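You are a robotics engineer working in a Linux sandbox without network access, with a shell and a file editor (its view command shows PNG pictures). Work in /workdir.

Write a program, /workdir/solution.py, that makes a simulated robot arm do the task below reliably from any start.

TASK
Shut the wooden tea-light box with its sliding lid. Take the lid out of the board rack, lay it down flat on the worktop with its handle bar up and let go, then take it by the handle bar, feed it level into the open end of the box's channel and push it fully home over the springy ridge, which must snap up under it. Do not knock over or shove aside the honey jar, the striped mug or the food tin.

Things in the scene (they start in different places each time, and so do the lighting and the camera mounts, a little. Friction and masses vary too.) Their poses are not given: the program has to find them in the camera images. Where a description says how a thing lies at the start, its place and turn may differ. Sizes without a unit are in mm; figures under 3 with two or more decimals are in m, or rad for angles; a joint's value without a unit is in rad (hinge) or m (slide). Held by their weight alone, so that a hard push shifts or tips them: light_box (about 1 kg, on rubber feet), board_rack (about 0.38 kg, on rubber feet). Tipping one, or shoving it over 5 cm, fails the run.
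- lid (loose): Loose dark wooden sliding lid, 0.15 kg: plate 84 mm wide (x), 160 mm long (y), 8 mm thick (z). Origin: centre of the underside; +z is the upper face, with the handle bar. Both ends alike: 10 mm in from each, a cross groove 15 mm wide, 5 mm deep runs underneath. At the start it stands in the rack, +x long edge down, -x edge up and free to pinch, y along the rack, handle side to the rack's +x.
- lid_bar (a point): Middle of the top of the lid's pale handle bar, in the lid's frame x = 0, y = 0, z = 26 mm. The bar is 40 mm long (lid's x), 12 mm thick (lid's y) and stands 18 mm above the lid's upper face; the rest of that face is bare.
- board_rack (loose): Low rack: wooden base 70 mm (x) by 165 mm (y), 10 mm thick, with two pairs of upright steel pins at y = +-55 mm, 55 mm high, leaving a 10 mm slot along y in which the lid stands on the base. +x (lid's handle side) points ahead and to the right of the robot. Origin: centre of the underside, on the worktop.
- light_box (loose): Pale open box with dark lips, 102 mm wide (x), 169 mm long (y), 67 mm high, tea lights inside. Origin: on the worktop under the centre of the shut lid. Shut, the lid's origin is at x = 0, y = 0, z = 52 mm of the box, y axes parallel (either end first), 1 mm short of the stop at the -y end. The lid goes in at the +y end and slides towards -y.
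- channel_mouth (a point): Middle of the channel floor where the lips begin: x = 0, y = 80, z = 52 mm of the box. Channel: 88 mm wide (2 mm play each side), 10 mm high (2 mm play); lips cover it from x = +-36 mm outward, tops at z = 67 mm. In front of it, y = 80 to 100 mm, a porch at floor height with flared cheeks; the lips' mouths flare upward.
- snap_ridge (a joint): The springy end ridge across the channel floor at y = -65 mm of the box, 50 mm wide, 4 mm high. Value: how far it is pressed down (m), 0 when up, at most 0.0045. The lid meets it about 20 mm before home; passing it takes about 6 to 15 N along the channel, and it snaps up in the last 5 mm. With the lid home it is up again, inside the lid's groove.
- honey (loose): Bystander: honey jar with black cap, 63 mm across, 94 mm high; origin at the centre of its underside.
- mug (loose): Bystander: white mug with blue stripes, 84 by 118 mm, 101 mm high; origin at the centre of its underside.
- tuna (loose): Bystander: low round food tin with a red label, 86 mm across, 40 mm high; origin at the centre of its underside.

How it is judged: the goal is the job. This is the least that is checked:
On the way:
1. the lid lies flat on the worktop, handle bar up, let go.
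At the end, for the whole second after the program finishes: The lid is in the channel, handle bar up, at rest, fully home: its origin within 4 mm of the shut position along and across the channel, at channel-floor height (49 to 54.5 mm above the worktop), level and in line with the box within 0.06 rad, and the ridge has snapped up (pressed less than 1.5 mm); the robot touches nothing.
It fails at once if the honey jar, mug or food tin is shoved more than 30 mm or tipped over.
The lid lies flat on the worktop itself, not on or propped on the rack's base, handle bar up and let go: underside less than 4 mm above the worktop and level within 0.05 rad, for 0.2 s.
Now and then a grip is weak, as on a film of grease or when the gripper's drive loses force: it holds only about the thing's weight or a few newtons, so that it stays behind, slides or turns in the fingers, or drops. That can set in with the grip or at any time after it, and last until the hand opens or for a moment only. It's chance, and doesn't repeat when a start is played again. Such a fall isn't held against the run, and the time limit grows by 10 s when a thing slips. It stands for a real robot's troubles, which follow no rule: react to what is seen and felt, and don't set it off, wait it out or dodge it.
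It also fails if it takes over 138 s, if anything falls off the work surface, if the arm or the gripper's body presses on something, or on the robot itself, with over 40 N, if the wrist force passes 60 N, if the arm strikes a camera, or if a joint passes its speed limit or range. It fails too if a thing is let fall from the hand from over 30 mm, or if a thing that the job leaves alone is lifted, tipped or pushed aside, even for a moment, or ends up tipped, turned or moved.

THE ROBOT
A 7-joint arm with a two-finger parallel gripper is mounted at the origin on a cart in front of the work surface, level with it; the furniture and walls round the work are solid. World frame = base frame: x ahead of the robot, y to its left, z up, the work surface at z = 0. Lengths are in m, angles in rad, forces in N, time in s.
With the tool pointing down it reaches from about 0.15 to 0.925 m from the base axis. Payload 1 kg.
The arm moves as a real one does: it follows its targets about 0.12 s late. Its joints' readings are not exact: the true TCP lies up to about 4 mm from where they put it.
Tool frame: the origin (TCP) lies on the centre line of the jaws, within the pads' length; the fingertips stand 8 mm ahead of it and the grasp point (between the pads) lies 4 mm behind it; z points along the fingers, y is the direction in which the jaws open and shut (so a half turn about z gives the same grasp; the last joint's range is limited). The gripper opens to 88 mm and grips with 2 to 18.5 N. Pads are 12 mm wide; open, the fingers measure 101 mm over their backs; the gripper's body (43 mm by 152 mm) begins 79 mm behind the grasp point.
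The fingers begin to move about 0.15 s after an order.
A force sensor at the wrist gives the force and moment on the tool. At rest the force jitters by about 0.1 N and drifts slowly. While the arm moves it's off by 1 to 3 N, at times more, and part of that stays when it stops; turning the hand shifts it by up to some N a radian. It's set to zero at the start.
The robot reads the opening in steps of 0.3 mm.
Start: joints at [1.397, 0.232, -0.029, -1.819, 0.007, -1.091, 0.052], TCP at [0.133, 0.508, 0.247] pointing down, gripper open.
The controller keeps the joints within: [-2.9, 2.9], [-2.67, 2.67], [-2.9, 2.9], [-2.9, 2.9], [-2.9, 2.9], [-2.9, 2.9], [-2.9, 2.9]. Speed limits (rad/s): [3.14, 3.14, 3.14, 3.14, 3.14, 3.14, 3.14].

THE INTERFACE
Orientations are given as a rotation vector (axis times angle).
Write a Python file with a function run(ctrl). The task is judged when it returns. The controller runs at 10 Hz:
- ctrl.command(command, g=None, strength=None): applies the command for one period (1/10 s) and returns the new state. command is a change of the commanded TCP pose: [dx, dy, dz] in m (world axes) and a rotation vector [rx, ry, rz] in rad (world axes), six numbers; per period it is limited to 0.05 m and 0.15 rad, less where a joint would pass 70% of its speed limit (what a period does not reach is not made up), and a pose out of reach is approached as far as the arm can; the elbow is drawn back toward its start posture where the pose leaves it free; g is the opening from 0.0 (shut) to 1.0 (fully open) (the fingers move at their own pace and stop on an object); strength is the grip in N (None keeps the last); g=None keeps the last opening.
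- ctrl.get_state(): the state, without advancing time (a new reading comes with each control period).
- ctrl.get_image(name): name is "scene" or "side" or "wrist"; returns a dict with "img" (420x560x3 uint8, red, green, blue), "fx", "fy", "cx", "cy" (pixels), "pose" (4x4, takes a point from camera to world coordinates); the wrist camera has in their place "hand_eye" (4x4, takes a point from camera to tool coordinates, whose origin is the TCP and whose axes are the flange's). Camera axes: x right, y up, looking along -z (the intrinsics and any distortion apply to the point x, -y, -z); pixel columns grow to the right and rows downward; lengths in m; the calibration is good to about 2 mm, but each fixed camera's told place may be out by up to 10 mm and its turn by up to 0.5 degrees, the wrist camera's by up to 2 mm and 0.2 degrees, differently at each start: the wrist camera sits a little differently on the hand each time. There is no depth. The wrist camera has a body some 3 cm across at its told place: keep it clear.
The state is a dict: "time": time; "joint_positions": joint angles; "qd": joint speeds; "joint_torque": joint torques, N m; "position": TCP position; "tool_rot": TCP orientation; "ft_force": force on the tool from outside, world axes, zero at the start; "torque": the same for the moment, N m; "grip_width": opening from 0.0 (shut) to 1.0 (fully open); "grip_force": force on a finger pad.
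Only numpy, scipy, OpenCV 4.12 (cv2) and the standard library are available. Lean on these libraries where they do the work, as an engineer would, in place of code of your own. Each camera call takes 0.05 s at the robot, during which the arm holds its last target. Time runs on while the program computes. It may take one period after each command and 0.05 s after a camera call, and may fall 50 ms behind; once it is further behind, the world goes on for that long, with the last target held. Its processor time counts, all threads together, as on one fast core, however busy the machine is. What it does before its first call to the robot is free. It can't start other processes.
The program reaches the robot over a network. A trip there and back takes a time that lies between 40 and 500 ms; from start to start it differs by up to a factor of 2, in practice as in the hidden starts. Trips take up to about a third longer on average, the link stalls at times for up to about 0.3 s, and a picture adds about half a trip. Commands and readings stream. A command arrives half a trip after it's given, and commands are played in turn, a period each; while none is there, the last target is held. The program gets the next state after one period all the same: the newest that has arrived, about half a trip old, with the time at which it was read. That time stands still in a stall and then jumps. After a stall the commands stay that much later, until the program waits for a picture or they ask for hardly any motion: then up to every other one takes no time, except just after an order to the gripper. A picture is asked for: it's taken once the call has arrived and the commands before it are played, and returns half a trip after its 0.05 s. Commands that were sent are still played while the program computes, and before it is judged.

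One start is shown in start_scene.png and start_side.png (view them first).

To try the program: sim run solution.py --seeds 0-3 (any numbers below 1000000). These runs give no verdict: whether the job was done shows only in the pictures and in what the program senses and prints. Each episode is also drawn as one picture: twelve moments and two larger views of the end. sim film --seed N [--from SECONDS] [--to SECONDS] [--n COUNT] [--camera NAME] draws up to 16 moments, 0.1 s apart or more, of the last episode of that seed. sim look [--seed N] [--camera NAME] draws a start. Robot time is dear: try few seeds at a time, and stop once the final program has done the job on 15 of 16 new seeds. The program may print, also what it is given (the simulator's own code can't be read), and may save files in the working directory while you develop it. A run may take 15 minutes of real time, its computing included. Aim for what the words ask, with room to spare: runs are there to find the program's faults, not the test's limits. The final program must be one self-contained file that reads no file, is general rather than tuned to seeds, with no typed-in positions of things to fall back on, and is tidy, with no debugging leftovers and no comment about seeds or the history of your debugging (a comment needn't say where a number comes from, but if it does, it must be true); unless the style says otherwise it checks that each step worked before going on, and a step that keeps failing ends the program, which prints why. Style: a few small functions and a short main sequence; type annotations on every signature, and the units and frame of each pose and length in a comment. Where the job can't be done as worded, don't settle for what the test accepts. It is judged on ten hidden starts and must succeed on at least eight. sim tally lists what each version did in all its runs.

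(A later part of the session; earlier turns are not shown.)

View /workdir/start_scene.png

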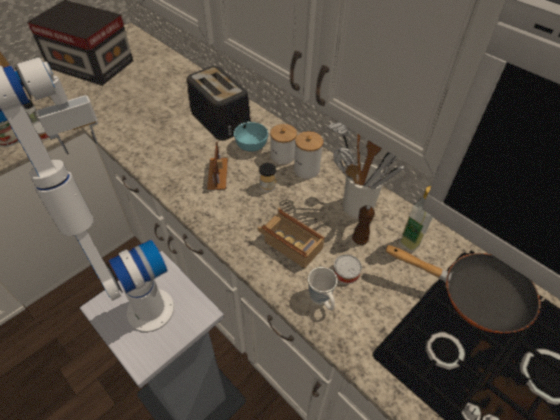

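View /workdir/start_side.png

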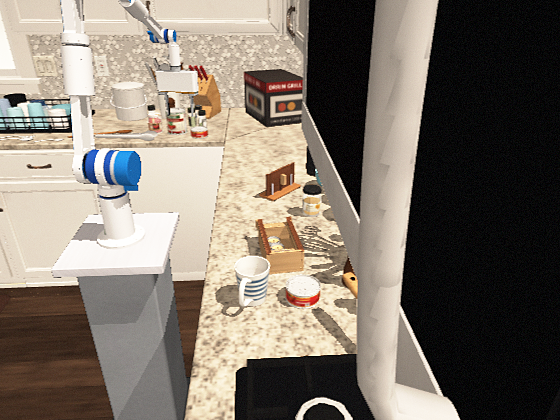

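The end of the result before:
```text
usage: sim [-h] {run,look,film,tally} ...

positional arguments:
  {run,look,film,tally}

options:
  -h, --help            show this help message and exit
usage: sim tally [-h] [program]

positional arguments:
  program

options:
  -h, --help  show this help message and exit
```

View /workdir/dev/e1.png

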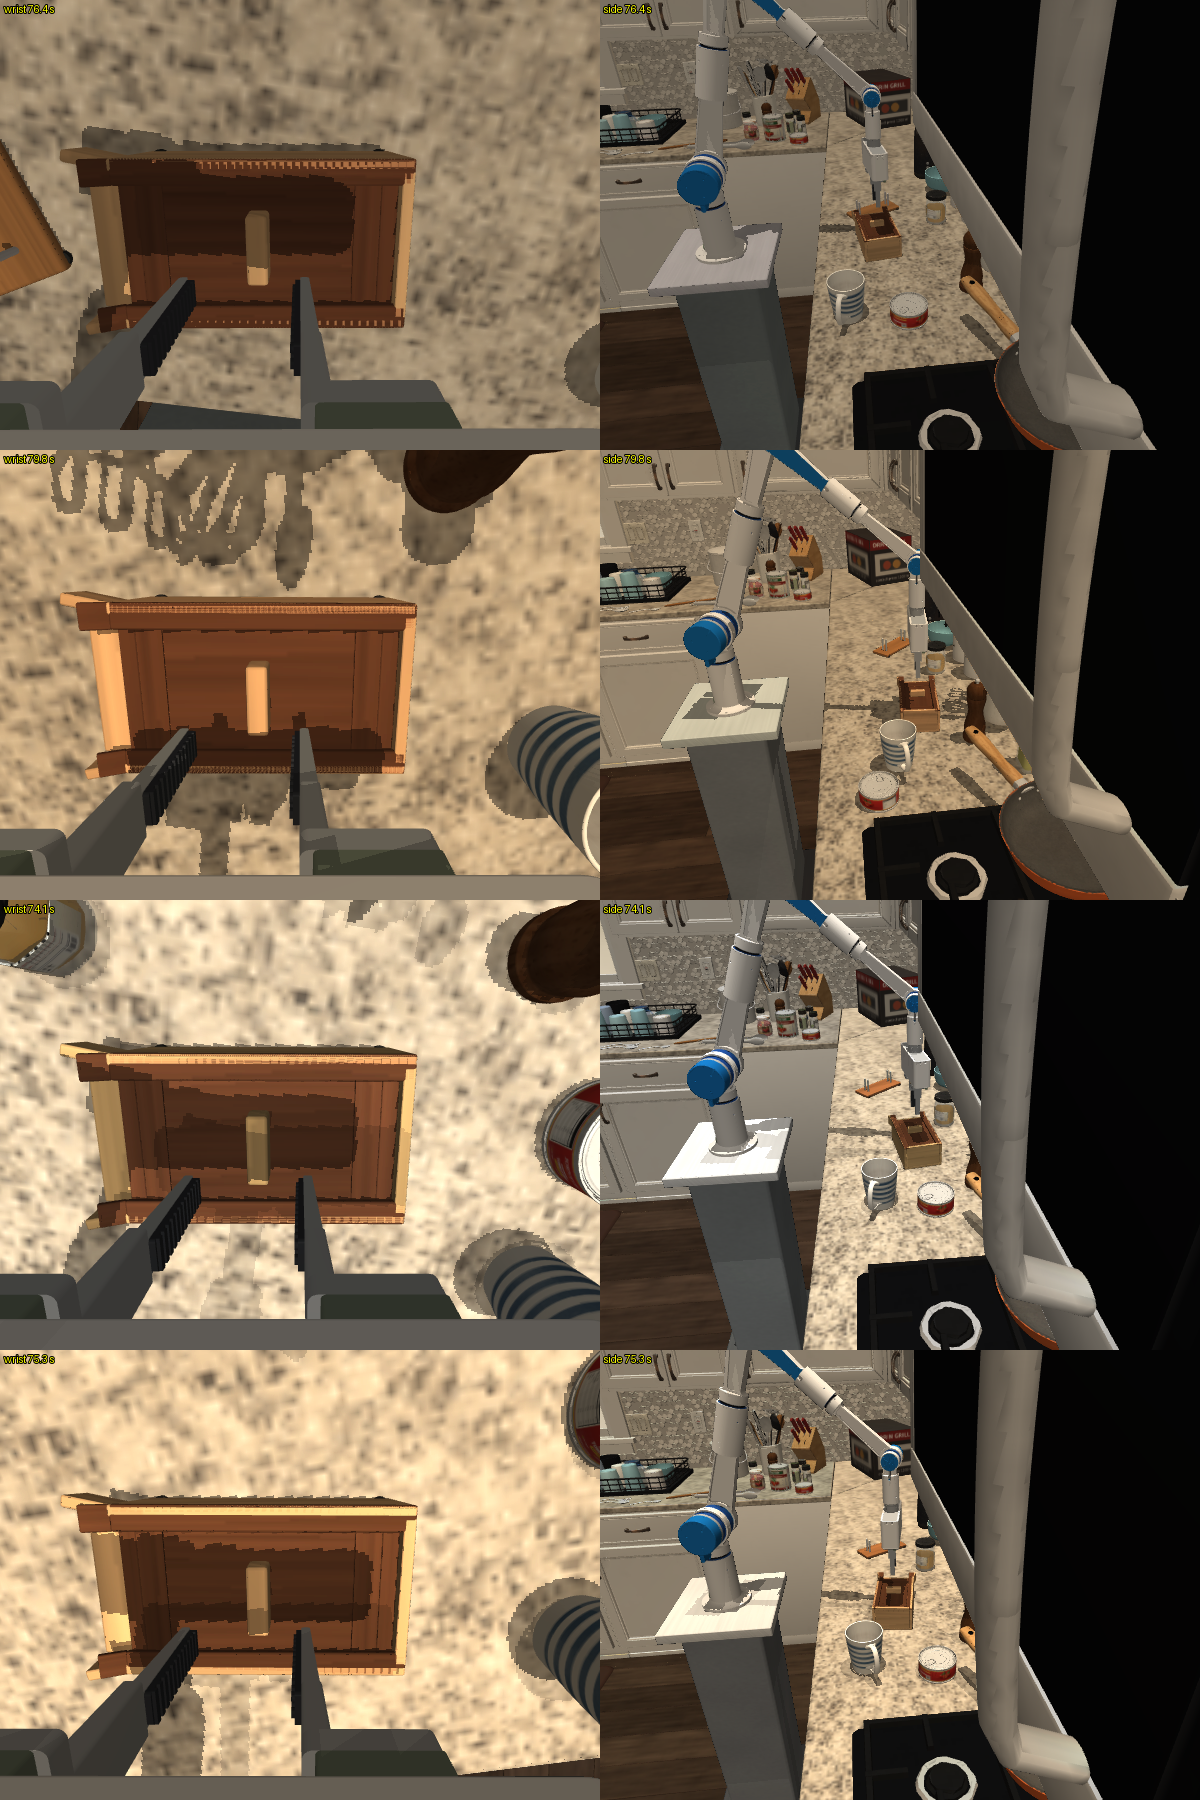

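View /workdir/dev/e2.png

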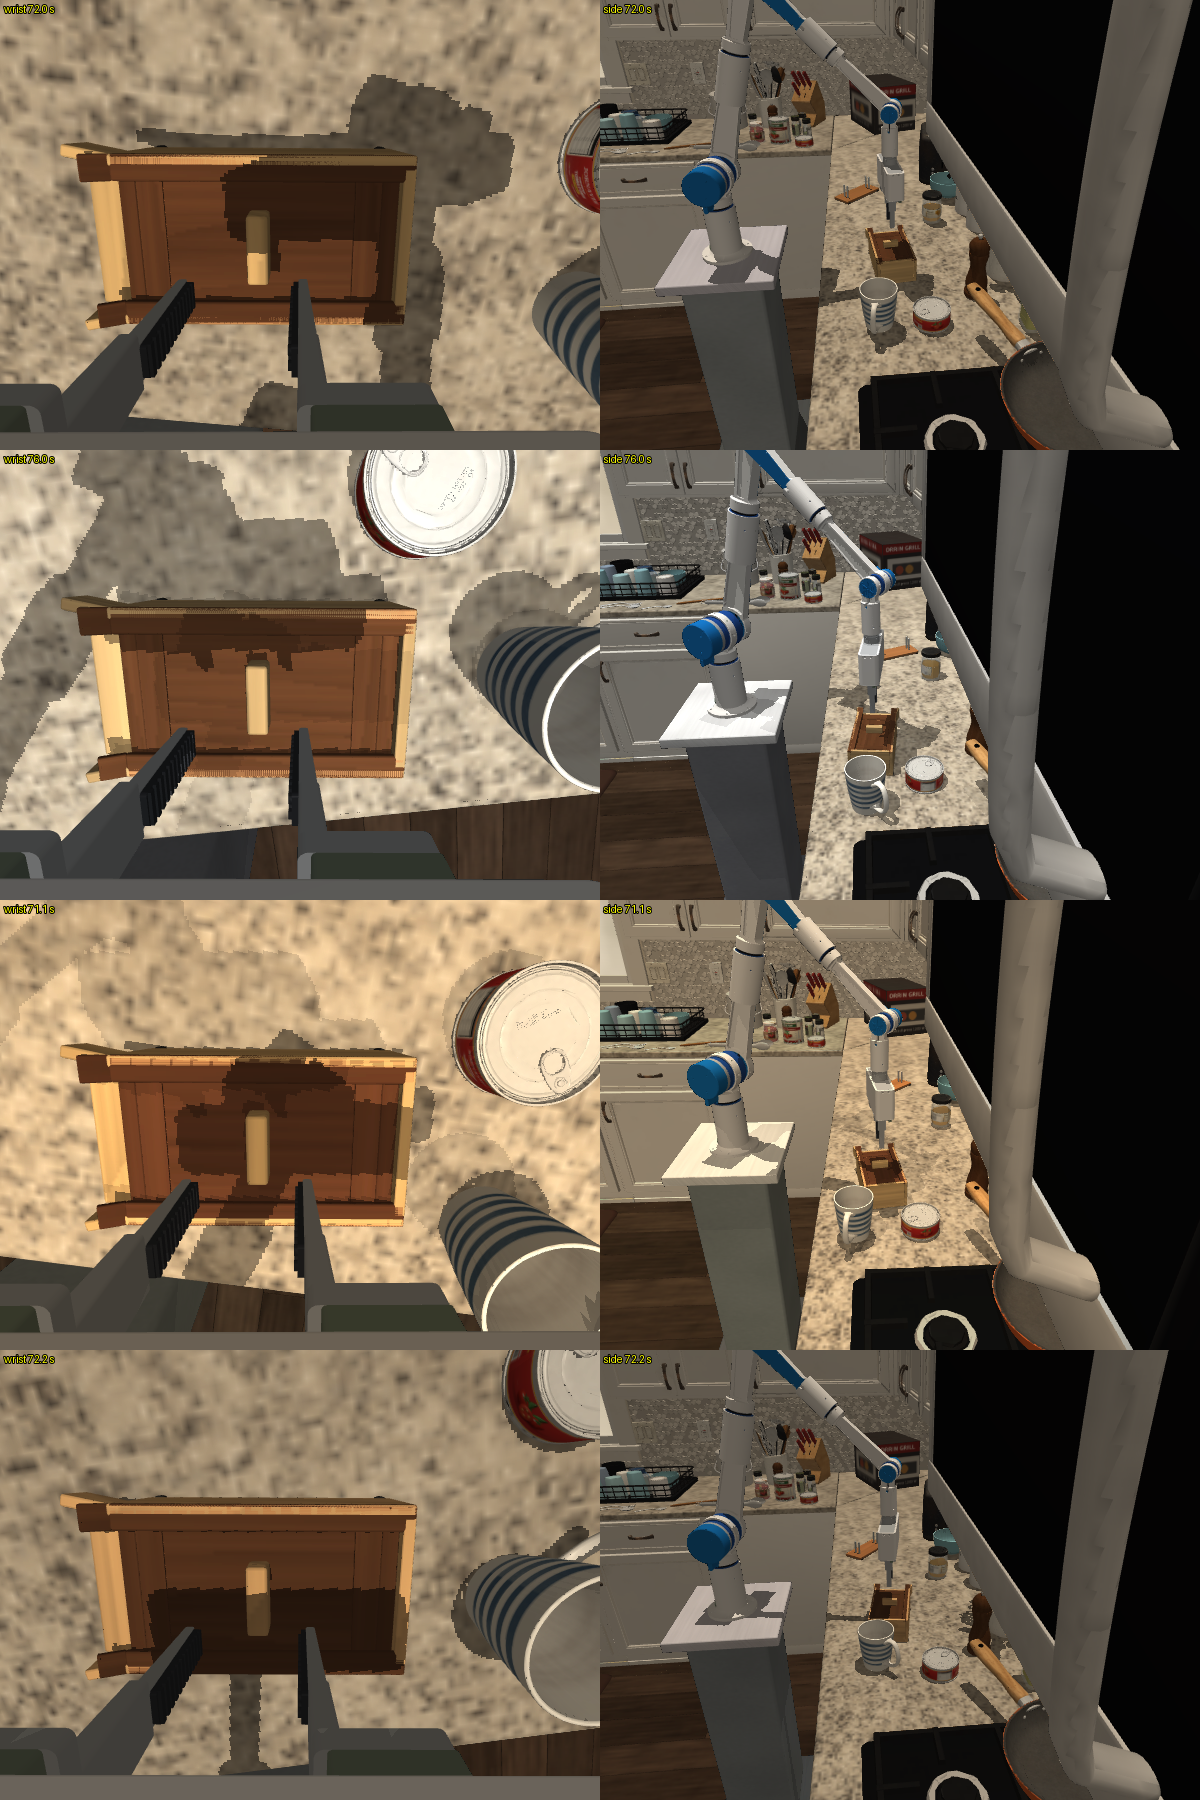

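```bash
cd /workdir && sim film --help; sim film --seed 1008 --n 2; sim tally solution.py; ls -t pics | head -30
```

```bash
cd /workdir && python3 -c "
import cv2,numpy as np,glob
rows=[]
for s in range(1008,1016):
    im=cv2.imread(sorted(glob.glob(f'pics/film_4[04]_{s}.png'))[0])
    a=im[:225,:300];b=im[450:675,900:]
    d=cv2.absdiff(a,b).max(2)
    rows.append(np.hstack([a,b,cv2.cvtColor(np.clip(d*3.,0,255).astype('uint8'),cv2.COLOR_GRAY2BGR)]))
cv2.imwrite('dev/e1.png',cv2.resize(np.vstack(rows[:4]),None,fx=1.8,fy=1.8));cv2.imwrite('dev/e2.png',cv2.resize(np.vstack(rows[4:]),None,fx=1.8,fy=1.8))"
```

View /workdir/dev/e1.png

View /workdir/dev/e2.png

```text
usage: sim film [-h] [--seed SEED] [--from START] [--to STOP] [--n N]
                [--camera CAMERA]

options:
  -h, --help       show this help message and exit
  --seed SEED
  --from START
  --to STOP
  --n N
  --camera CAMERA
picture: /workdir/pics/part_1_1008.png
versions 1-4: 4 runs
version 5, dev/w.py: 1 runs, on seeds 0; peak wrist force 18 N, highest fall 0 mm, largest shift of a thing to be left alone 0 mm
version 6, dev/w.py: 1 runs, on seeds 35; peak wrist force 1 N, highest fall 0 mm, largest shift of a thing to be left alone 0 mm
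version 7, dev/w.py: 1 runs, on seeds 35; peak wrist force 11 N, highest fall 0 mm, largest shift of a thing to be left alone 0 mm
version 8, dev/w.py: 1 runs, on seeds 35; peak wrist force 36 N, highest fall 0 mm, largest shift of a thing to be left alone 32 mm
version 9, dev/w.py: 1 runs, on seeds 35; peak wrist force 40 N, highest fall 3 mm, largest shift of a thing to be left alone 444 mm
version 10, dev/w.py: 3 runs, on seeds 1-3; peak wrist force 24 N, highest fall 0 mm, largest shift of a thing to be left alone 0 mm
version 11, dev/w.py: 10 runs, on seeds 3,7,9,11,20-21,24-25,30,37; peak wrist force 1 N, highest fall 0 mm, largest shift of a thing to be left alone 0 mm
version 12, dev/w.py: 3 runs, on seeds 7,25,30; peak wrist force 22 N, highest fall 0 mm, largest shift of a thing to be left alone 0 mm
version 13, dev/w.py: 1 runs, on seeds 4; peak wrist force 21 N, highest fall 0 mm, largest shift of a thing to be left alone 0 mm
version 14, dev/w.py: 1 runs, on seeds 5; peak wrist force 21 N, highest fall 5 mm, largest shift of a thing to be left alone 2 mm
version 15, dev/w.py: 1 runs, on seeds 6; peak wrist force 20 N, highest fall 10 mm, largest shift of a thing to be left alone 0 mm
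version 16, solution.py as it stands: 16 runs, on seeds 1000-1015; peak wrist force 29 N, highest fall 1 mm, largest shift of a thing to be left alone 47 mm
part_1_1008.png
film_44_1015.png
film_44_1014.png
film_44_1013.png
film_44_1012.png
film_40_1011.png
film_40_1010.png
film_40_1009.png
film_40_1008.png
film_36_1007.png
film_36_1006.png
film_36_1005.png
film_36_1004.png
film_36_1003.png
film_36_1002.png
film_36_1001.png
film_36_1000.png
film_28_6.png
film_27_5.png
film_26_4.png
film_25_30.png
film_24_25.png
film_23_7.png
film_22_37.png
film_21_30.png
film_20_25.png
film_19_24.png
film_18_21.png
film_17_20.png
film_16_11.png
```

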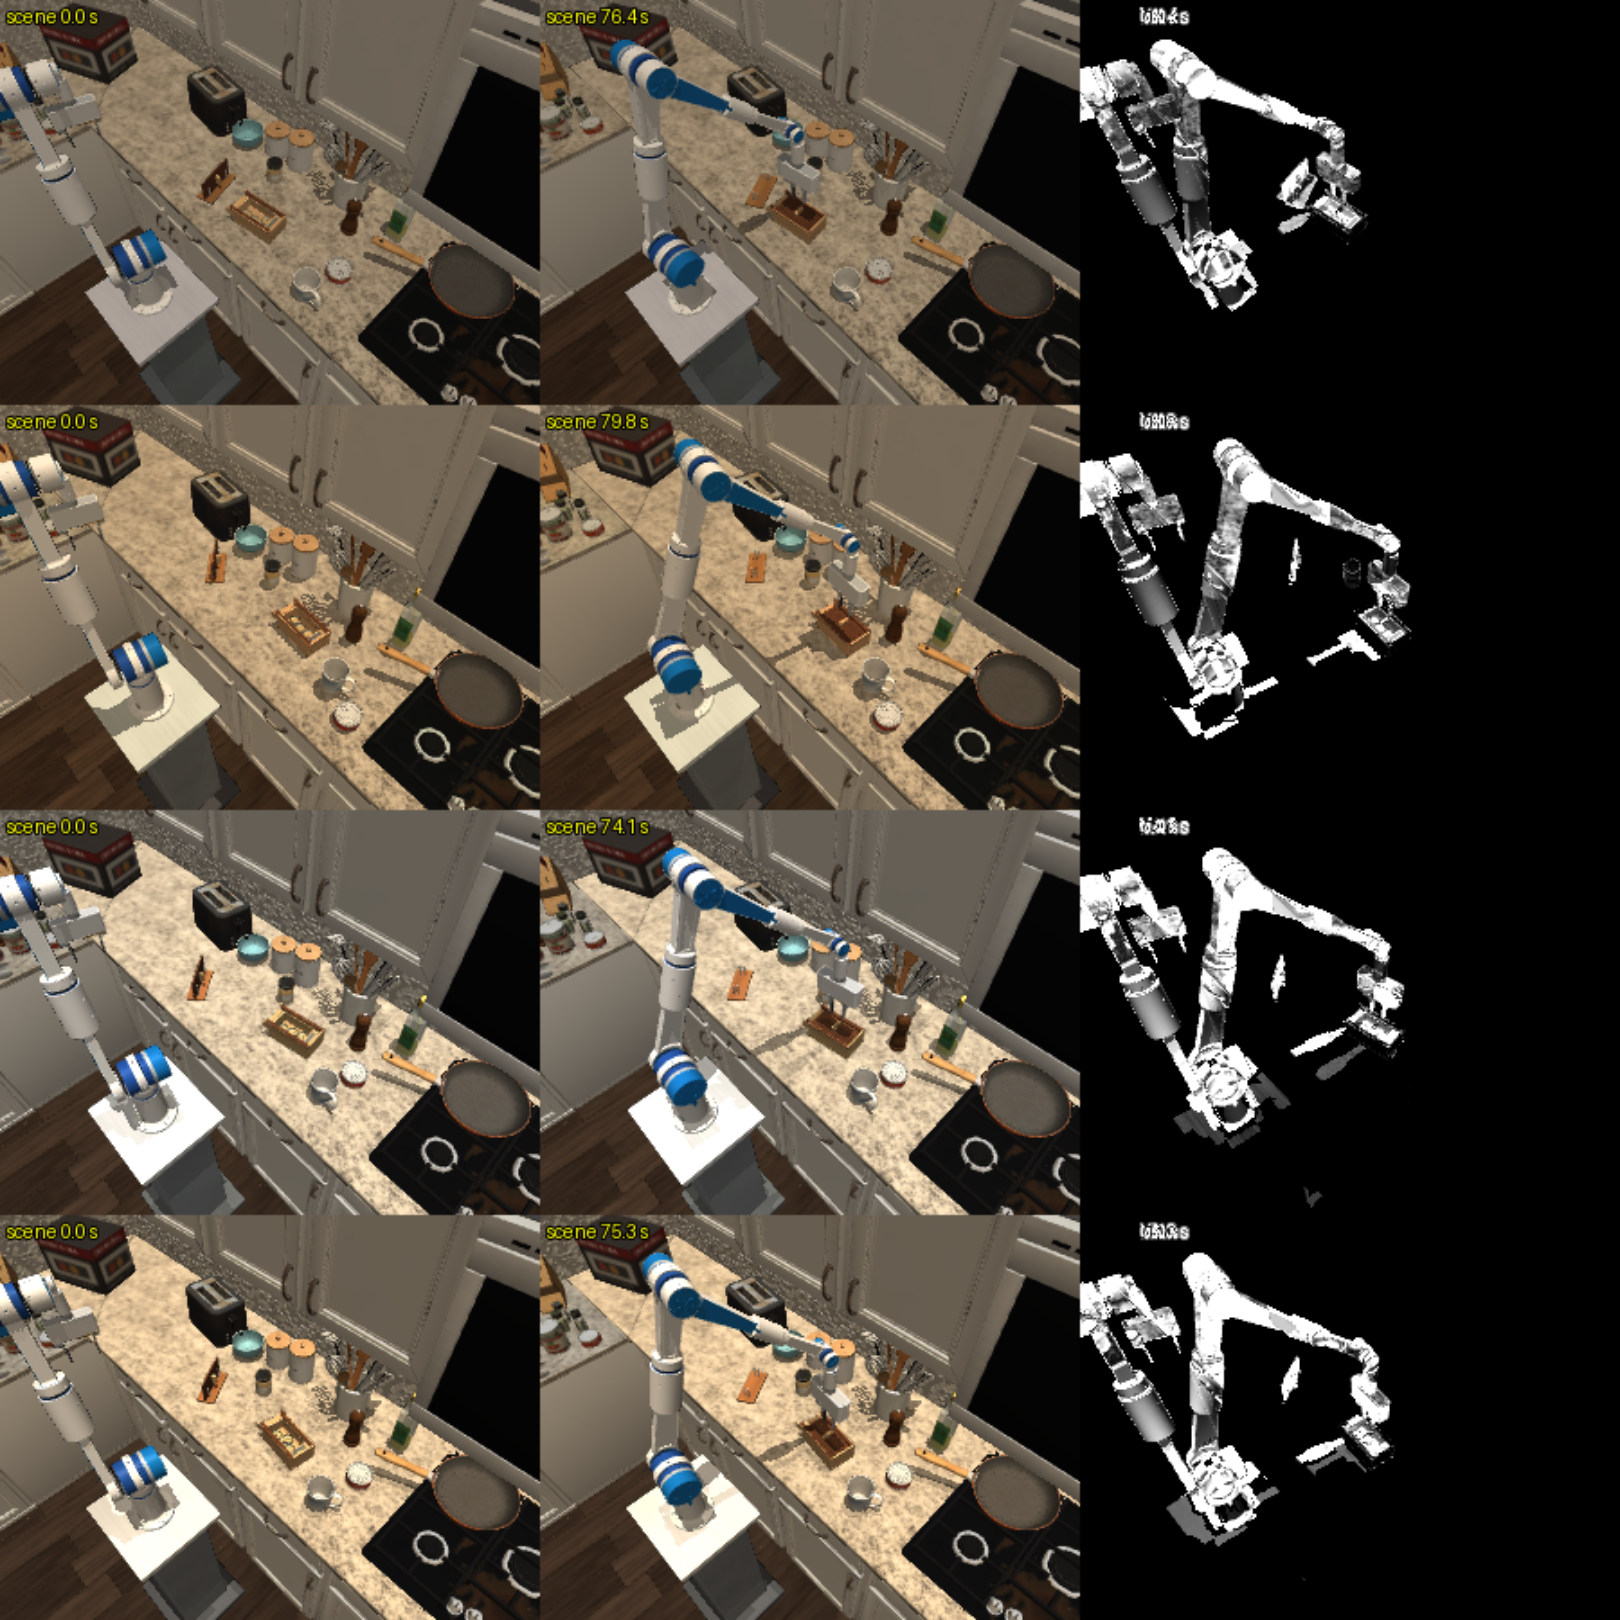

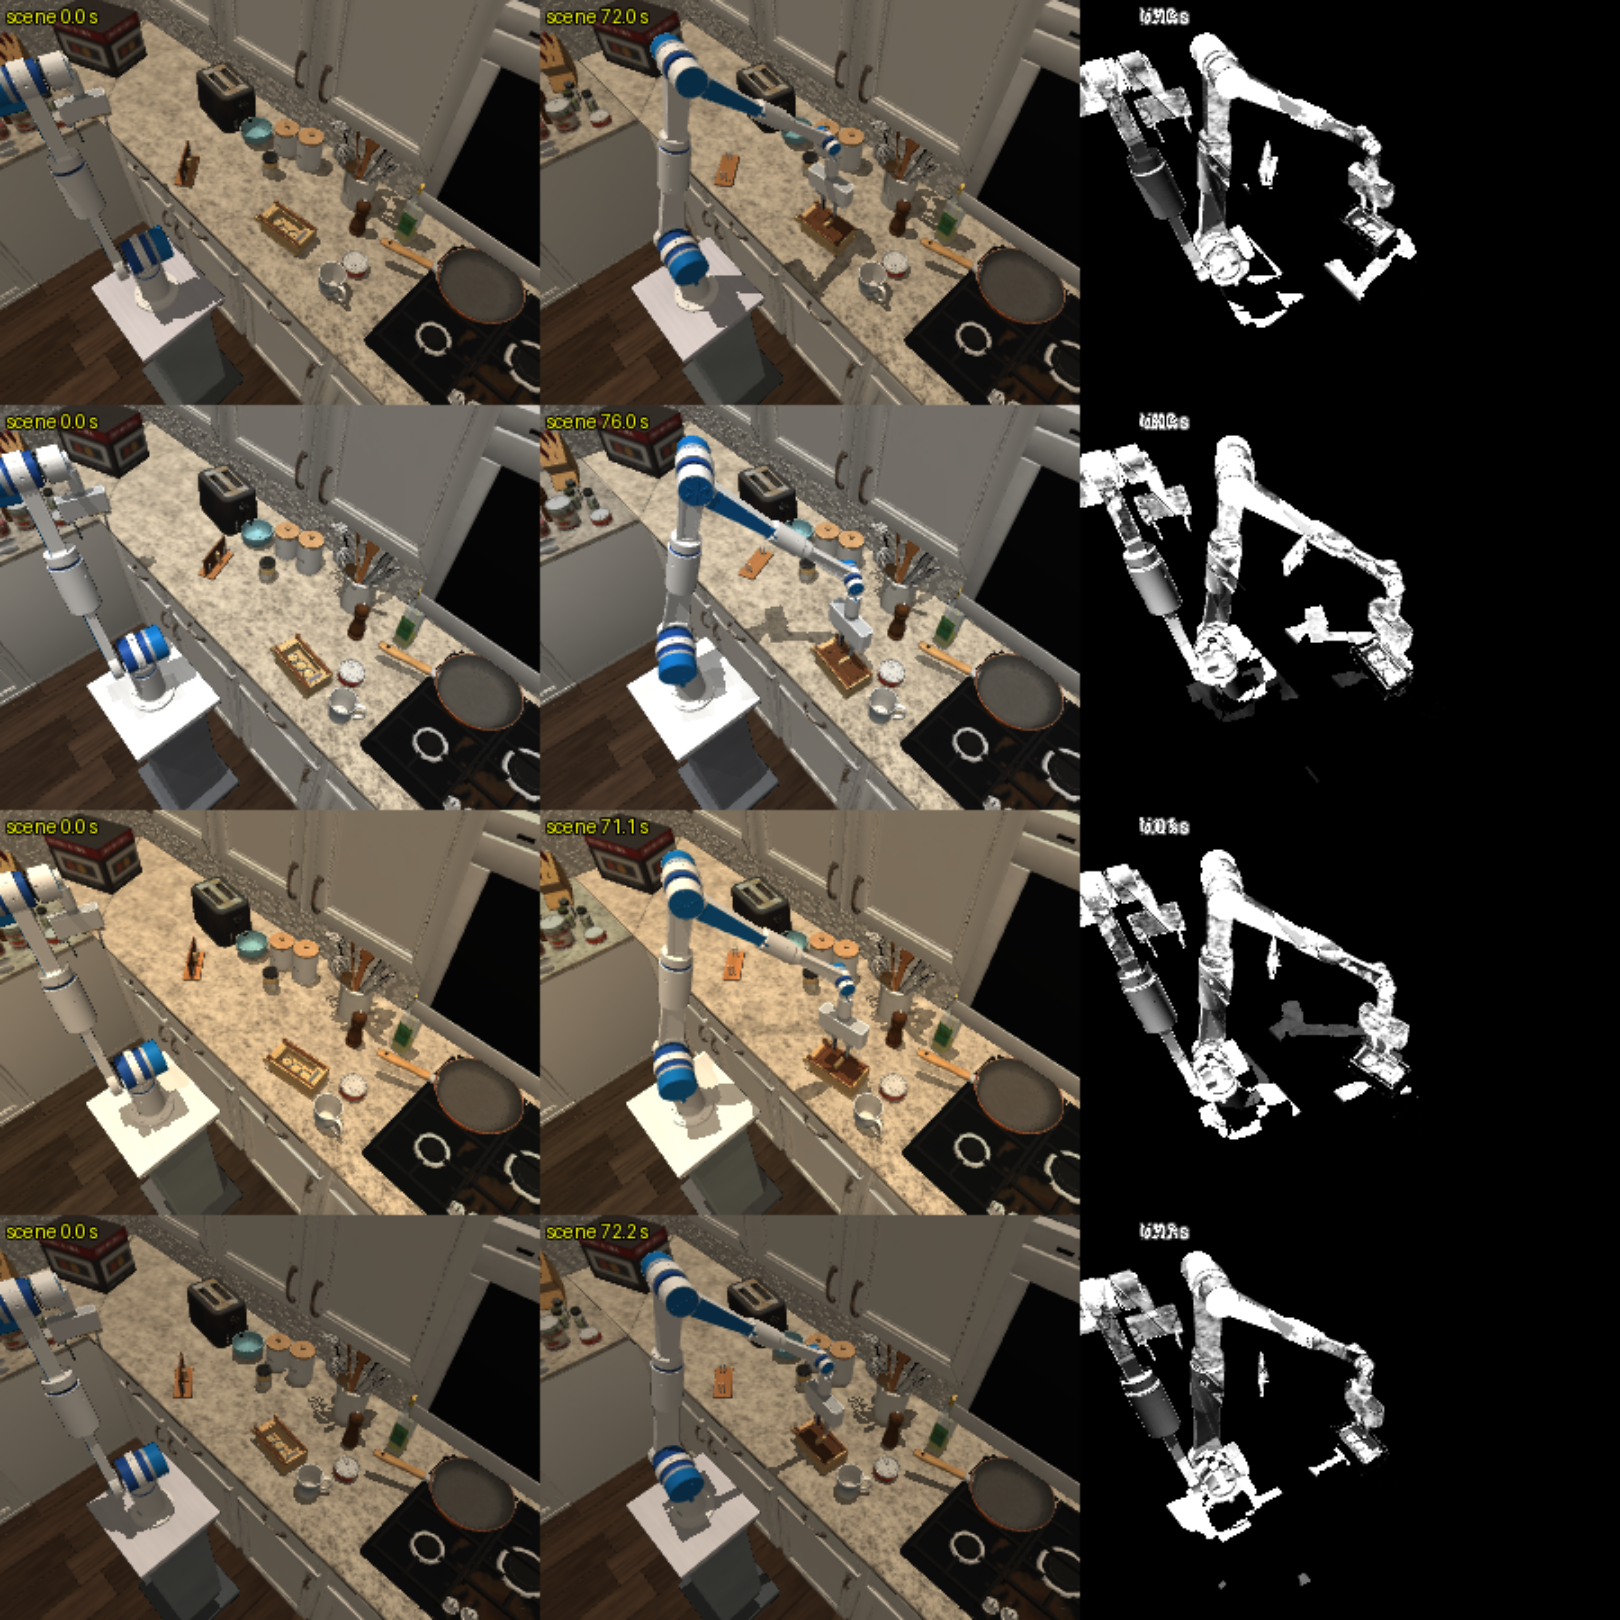

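```bash
cd /workdir && sim film --seed 1008 --from 44 --to 68 --n 16 --camera side;  sim film --seed 1008 --from 44 --to 68 --n 16 --camera wrist; sim film --seed 1009 --from 14 --to 44 --n 16 --camera side
```

```text
picture: /workdir/pics/part_2_1008.png
picture: /workdir/pics/part_3_1008.png
picture: /workdir/pics/part_4_1009.png
```

View /workdir/pics/part_2_1008.png

View /workdir/pics/part_3_1008.png

View /workdir/pics/part_4_1009.png

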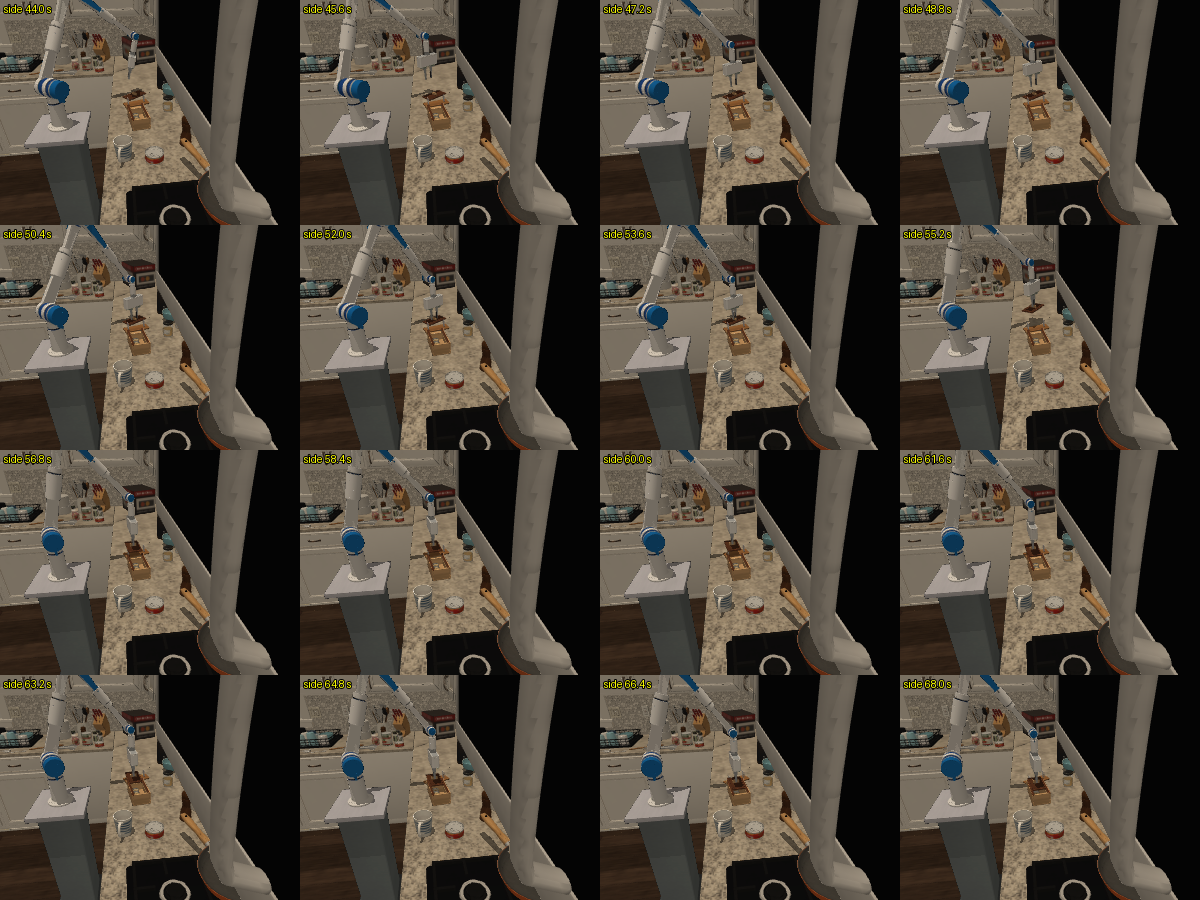

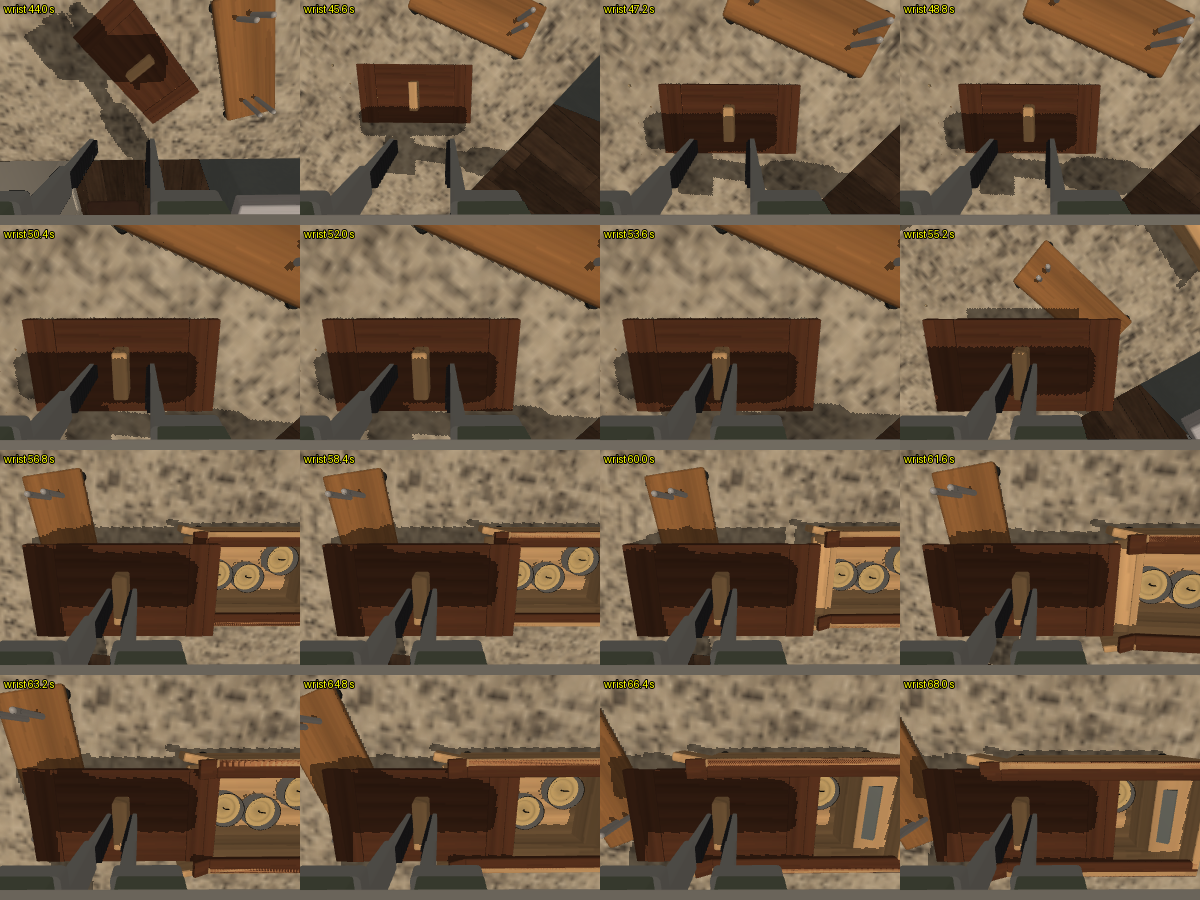

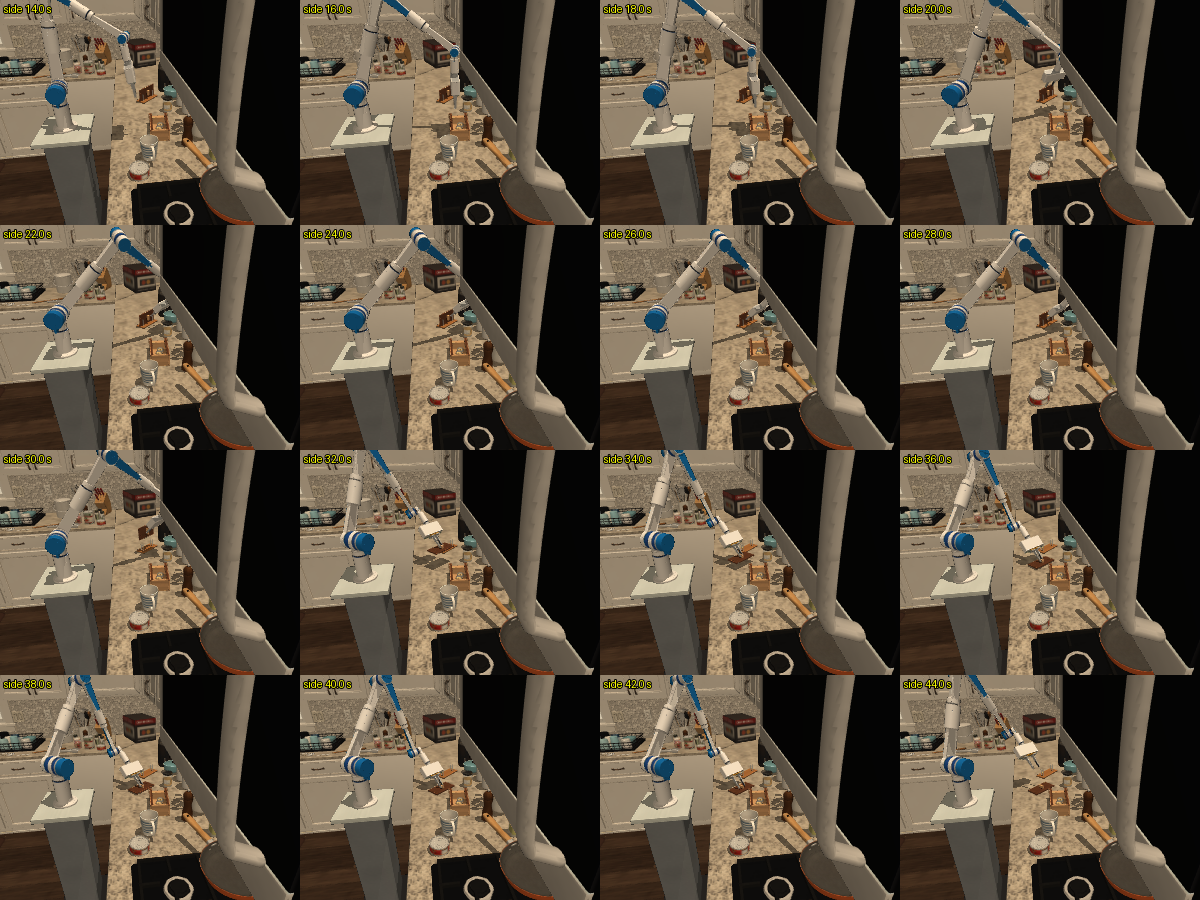

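```bash
cd /workdir && sim film --seed 1009 --from 0 --to 75 --n 16 --camera scene; sim film --seed 1009 --from 19 --to 31 --n 4 --camera scene;  sim film --seed 1009 --from 26 --to 27 --n 1 --camera side; python3 -c "
import cv2
for n in ('5','6','7'): print(cv2.imread(f'pics/part_{n}_1009.png').shape)"; ls dev dev/logs | head -80; cat dev/mk.py
```

```text
picture: /workdir/pics/part_5_1009.png
picture: /workdir/pics/part_6_1009.png
picture: /workdir/pics/part_7_1009.png
(900, 1200, 3)
(900, 1200, 3)
(450, 1200, 3)
dev:
col.py
e1.png
e2.png
f1.py
f2.py
f3.py
ik.py
kin.py
logs
m.png
mk.py
n.png
off.py
p0.pkl
p0.py
p1.pkl
p1.py
p2.pkl
p2.py
refit.py
show.py
surveys.txt
sv.py
t.py
top.py
w.py
x1.py
x2.py
x3.py

dev/logs:
00515125.pkl
04081770.pkl
07969366.pkl
17863859.pkl
19420775.pkl
22481097.pkl
24822602.pkl
26829048.pkl
27152766.pkl
33844534.pkl
40310679.pkl
42138630.pkl
47843239.pkl
61099244.pkl
65184589.pkl
67618275.pkl
71714453.pkl
73333834.pkl
76523381.pkl
82375842.pkl
82718396.pkl
85468613.pkl
99175348.pkl
import sys
src=open('/workdir/solution.py').read()
extra=open(sys.argv[1]).read() if len(sys.argv)>1 else ''
open('/workdir/dev/w.py','w').write(src+'\n'+extra+'''
import pickle as _p, time as _t, traceback as _tb
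_run=run
def run(ctrl):
    np.set_printoptions(precision=4,suppress=True,linewidth=200)
    G=globals();L=dict(steps=[],shots=[],fits=[],calls=[]);name='%08d'%(_t.time_ns()//1000%10**8);print('log',name)
    st,lk,ft=Robot.step,Robot.look,fit
    def step(s,t):
        if s.state['time']>float(G.get('TMAX',135))+10*any('slip' in c[0] for c in L['calls']): raise KeyError('time')
        st(s,t);L['steps'].append((t,s.state,s.held))
    class V(View):
        def __init__(s,shot,tcp,white):
            super().__init__(shot,tcp,white);s.i=len(L['shots']);L['shots'].append((shot,tcp,s.white,ctrl.get_state()['time']))
    def f(m,g,vs,d,cover=None):
        r=ft(m,g,vs,d,cover);L['fits'].append(('LID' if m is LID else 'BOX',g,[v.i for v in vs],d,cover and cover[1],r));return r
    ih=is_home
    def ish(lid,box):
        print('  lid',np.round(lid[:3,3]*1e3,1),'tilt %.3f'%tilt(lid),'in box',np.round(difference(np.eye(4),in_box(lid,box))*1e3,1),'box',np.round(box[:3,3]*1e3,1));return ih(lid,box)
    G['is_home']=ish
    Robot.step=step;G['View']=V;G['fit']=f
    def wrap(n):
        o=G[n]
        def w(*a,**k):
            if n in('inspect','take'): _p.dump(L,open('/workdir/dev/logs/%s.pkl'%name,'wb'))
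            L['calls'].append((n,len(L['steps']),ctrl.get_state()['time'],[x for x in a if isinstance(x,np.ndarray)]))
            try: return o(*a,**k)
            except Exception as e: L['calls'].append(('!'+repr(e),len(L['steps']),ctrl.get_state()['time'],[]));raise
        G[n]=w
    for n in 'survey measure_box inspect take lift lay_down line_up feed push_home recover'.split():
        if n in G: wrap(n)
    try: _run(ctrl)
    except Exception: print(_tb.format_exc())
    _p.dump(L,open('/workdir/dev/logs/%s.pkl'%name,'wb'));print(' '.join('%s@%.0f'%(c[0],c[2]) for c in L['calls']))
''')
```

```bash
cd /workdir && python3 -c "
import cv2,numpy as np
im=cv2.imread('pics/part_5_1009.png')
t=[im[225*(i//4):225*(i//4+1),300*(i%4):300*(i%4+1)][75:115,132:172] for i in range(16)]
T=[np.vstack([cv2.resize(x,None,fx=4,fy=4,interpolation=0),cv2.resize(np.clip(cv2.absdiff(x,t[0])*8.,0,255).astype('uint8'),None,fx=4,fy=4,interpolation=0)]) for x in t]
cv2.imwrite('dev/e1.png',np.vstack([np.hstack(T[:8]),np.hstack(T[8:])]))"
```

View /workdir/dev/e1.png

View /workdir/pics/part_6_1009.png

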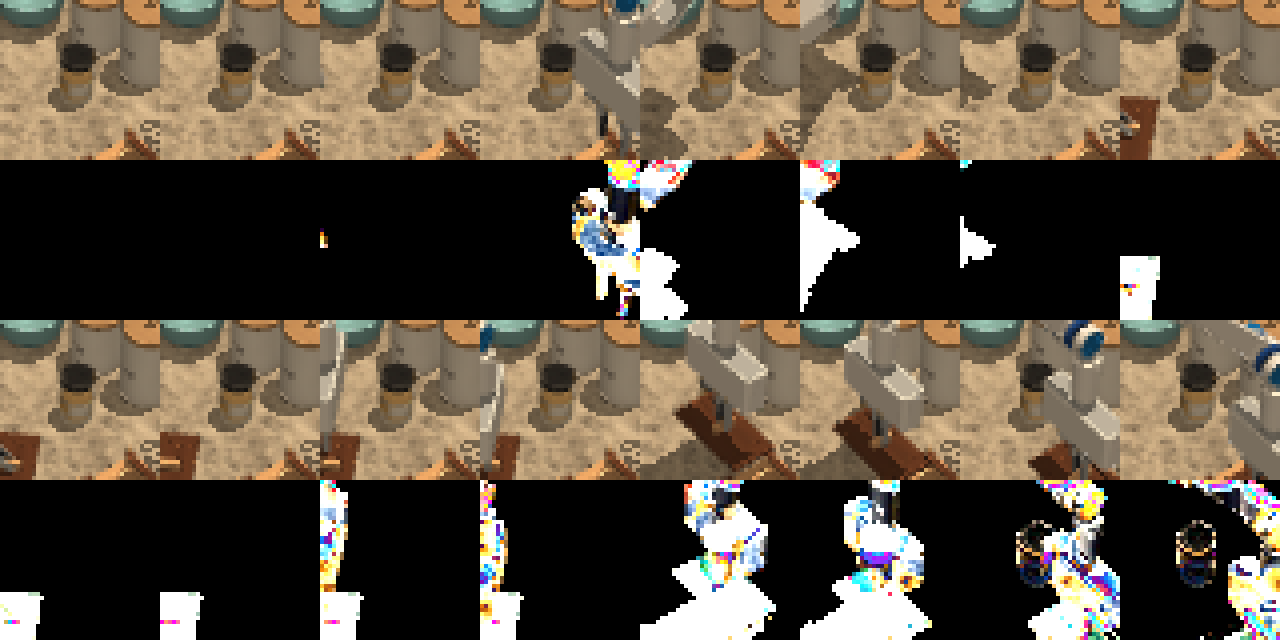

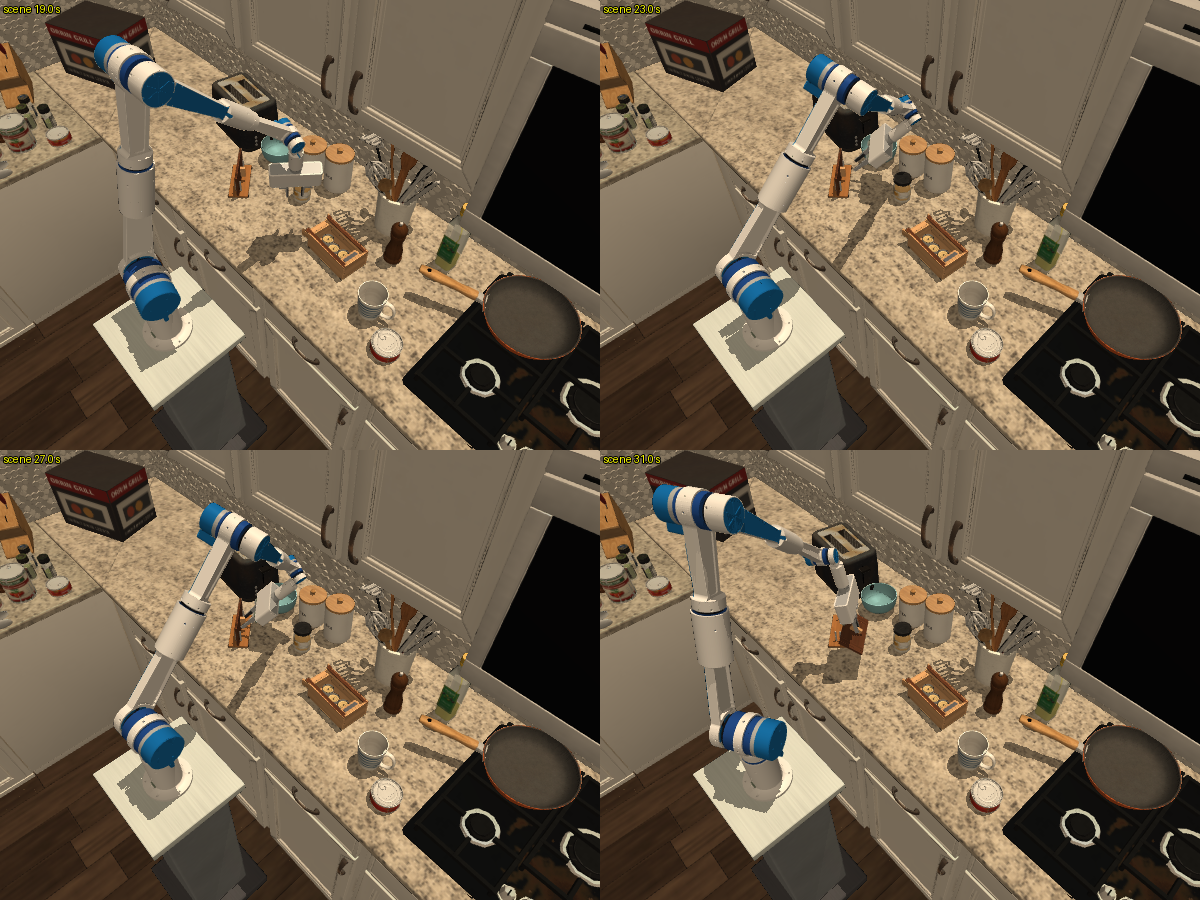

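```bash
cd /workdir && sim film --seed 1009 --from 57 --to 68 --n 16 --camera wrist; sim film --seed 1009 --from 57 --to 68 --n 16 --camera side; sim film --seed 1009 --from 60 --to 66 --n 4 --camera side; sim film --seed 1008 --from 61.5 --to 66.5 --n 4 --camera scene; python3 -c "
import pickle,numpy as np,glob
L=pickle.load(open(sorted(glob.glob('dev/logs/*.pkl'))[0],'rb'));np.set_printoptions(precision=4,suppress=True);print(L['shots'][0][0]['hand_eye'],L['shots'][0][0]['fx'])"
```

View /workdir/pics/part_8_1009.png

View /workdir/pics/part_10_1009.png

```text
picture: /workdir/pics/part_8_1009.png
picture: /workdir/pics/part_9_1009.png
picture: /workdir/pics/part_10_1009.png
picture: /workdir/pics/part_11_1008.png
[[ 0.0006  0.9689  0.2476  0.0664]
 [ 1.     -0.0003 -0.0015  0.0226]
 [-0.0013  0.2476 -0.9689 -0.1398]
 [ 0.      0.      0.      1.    ]] 371.2511078702047
```

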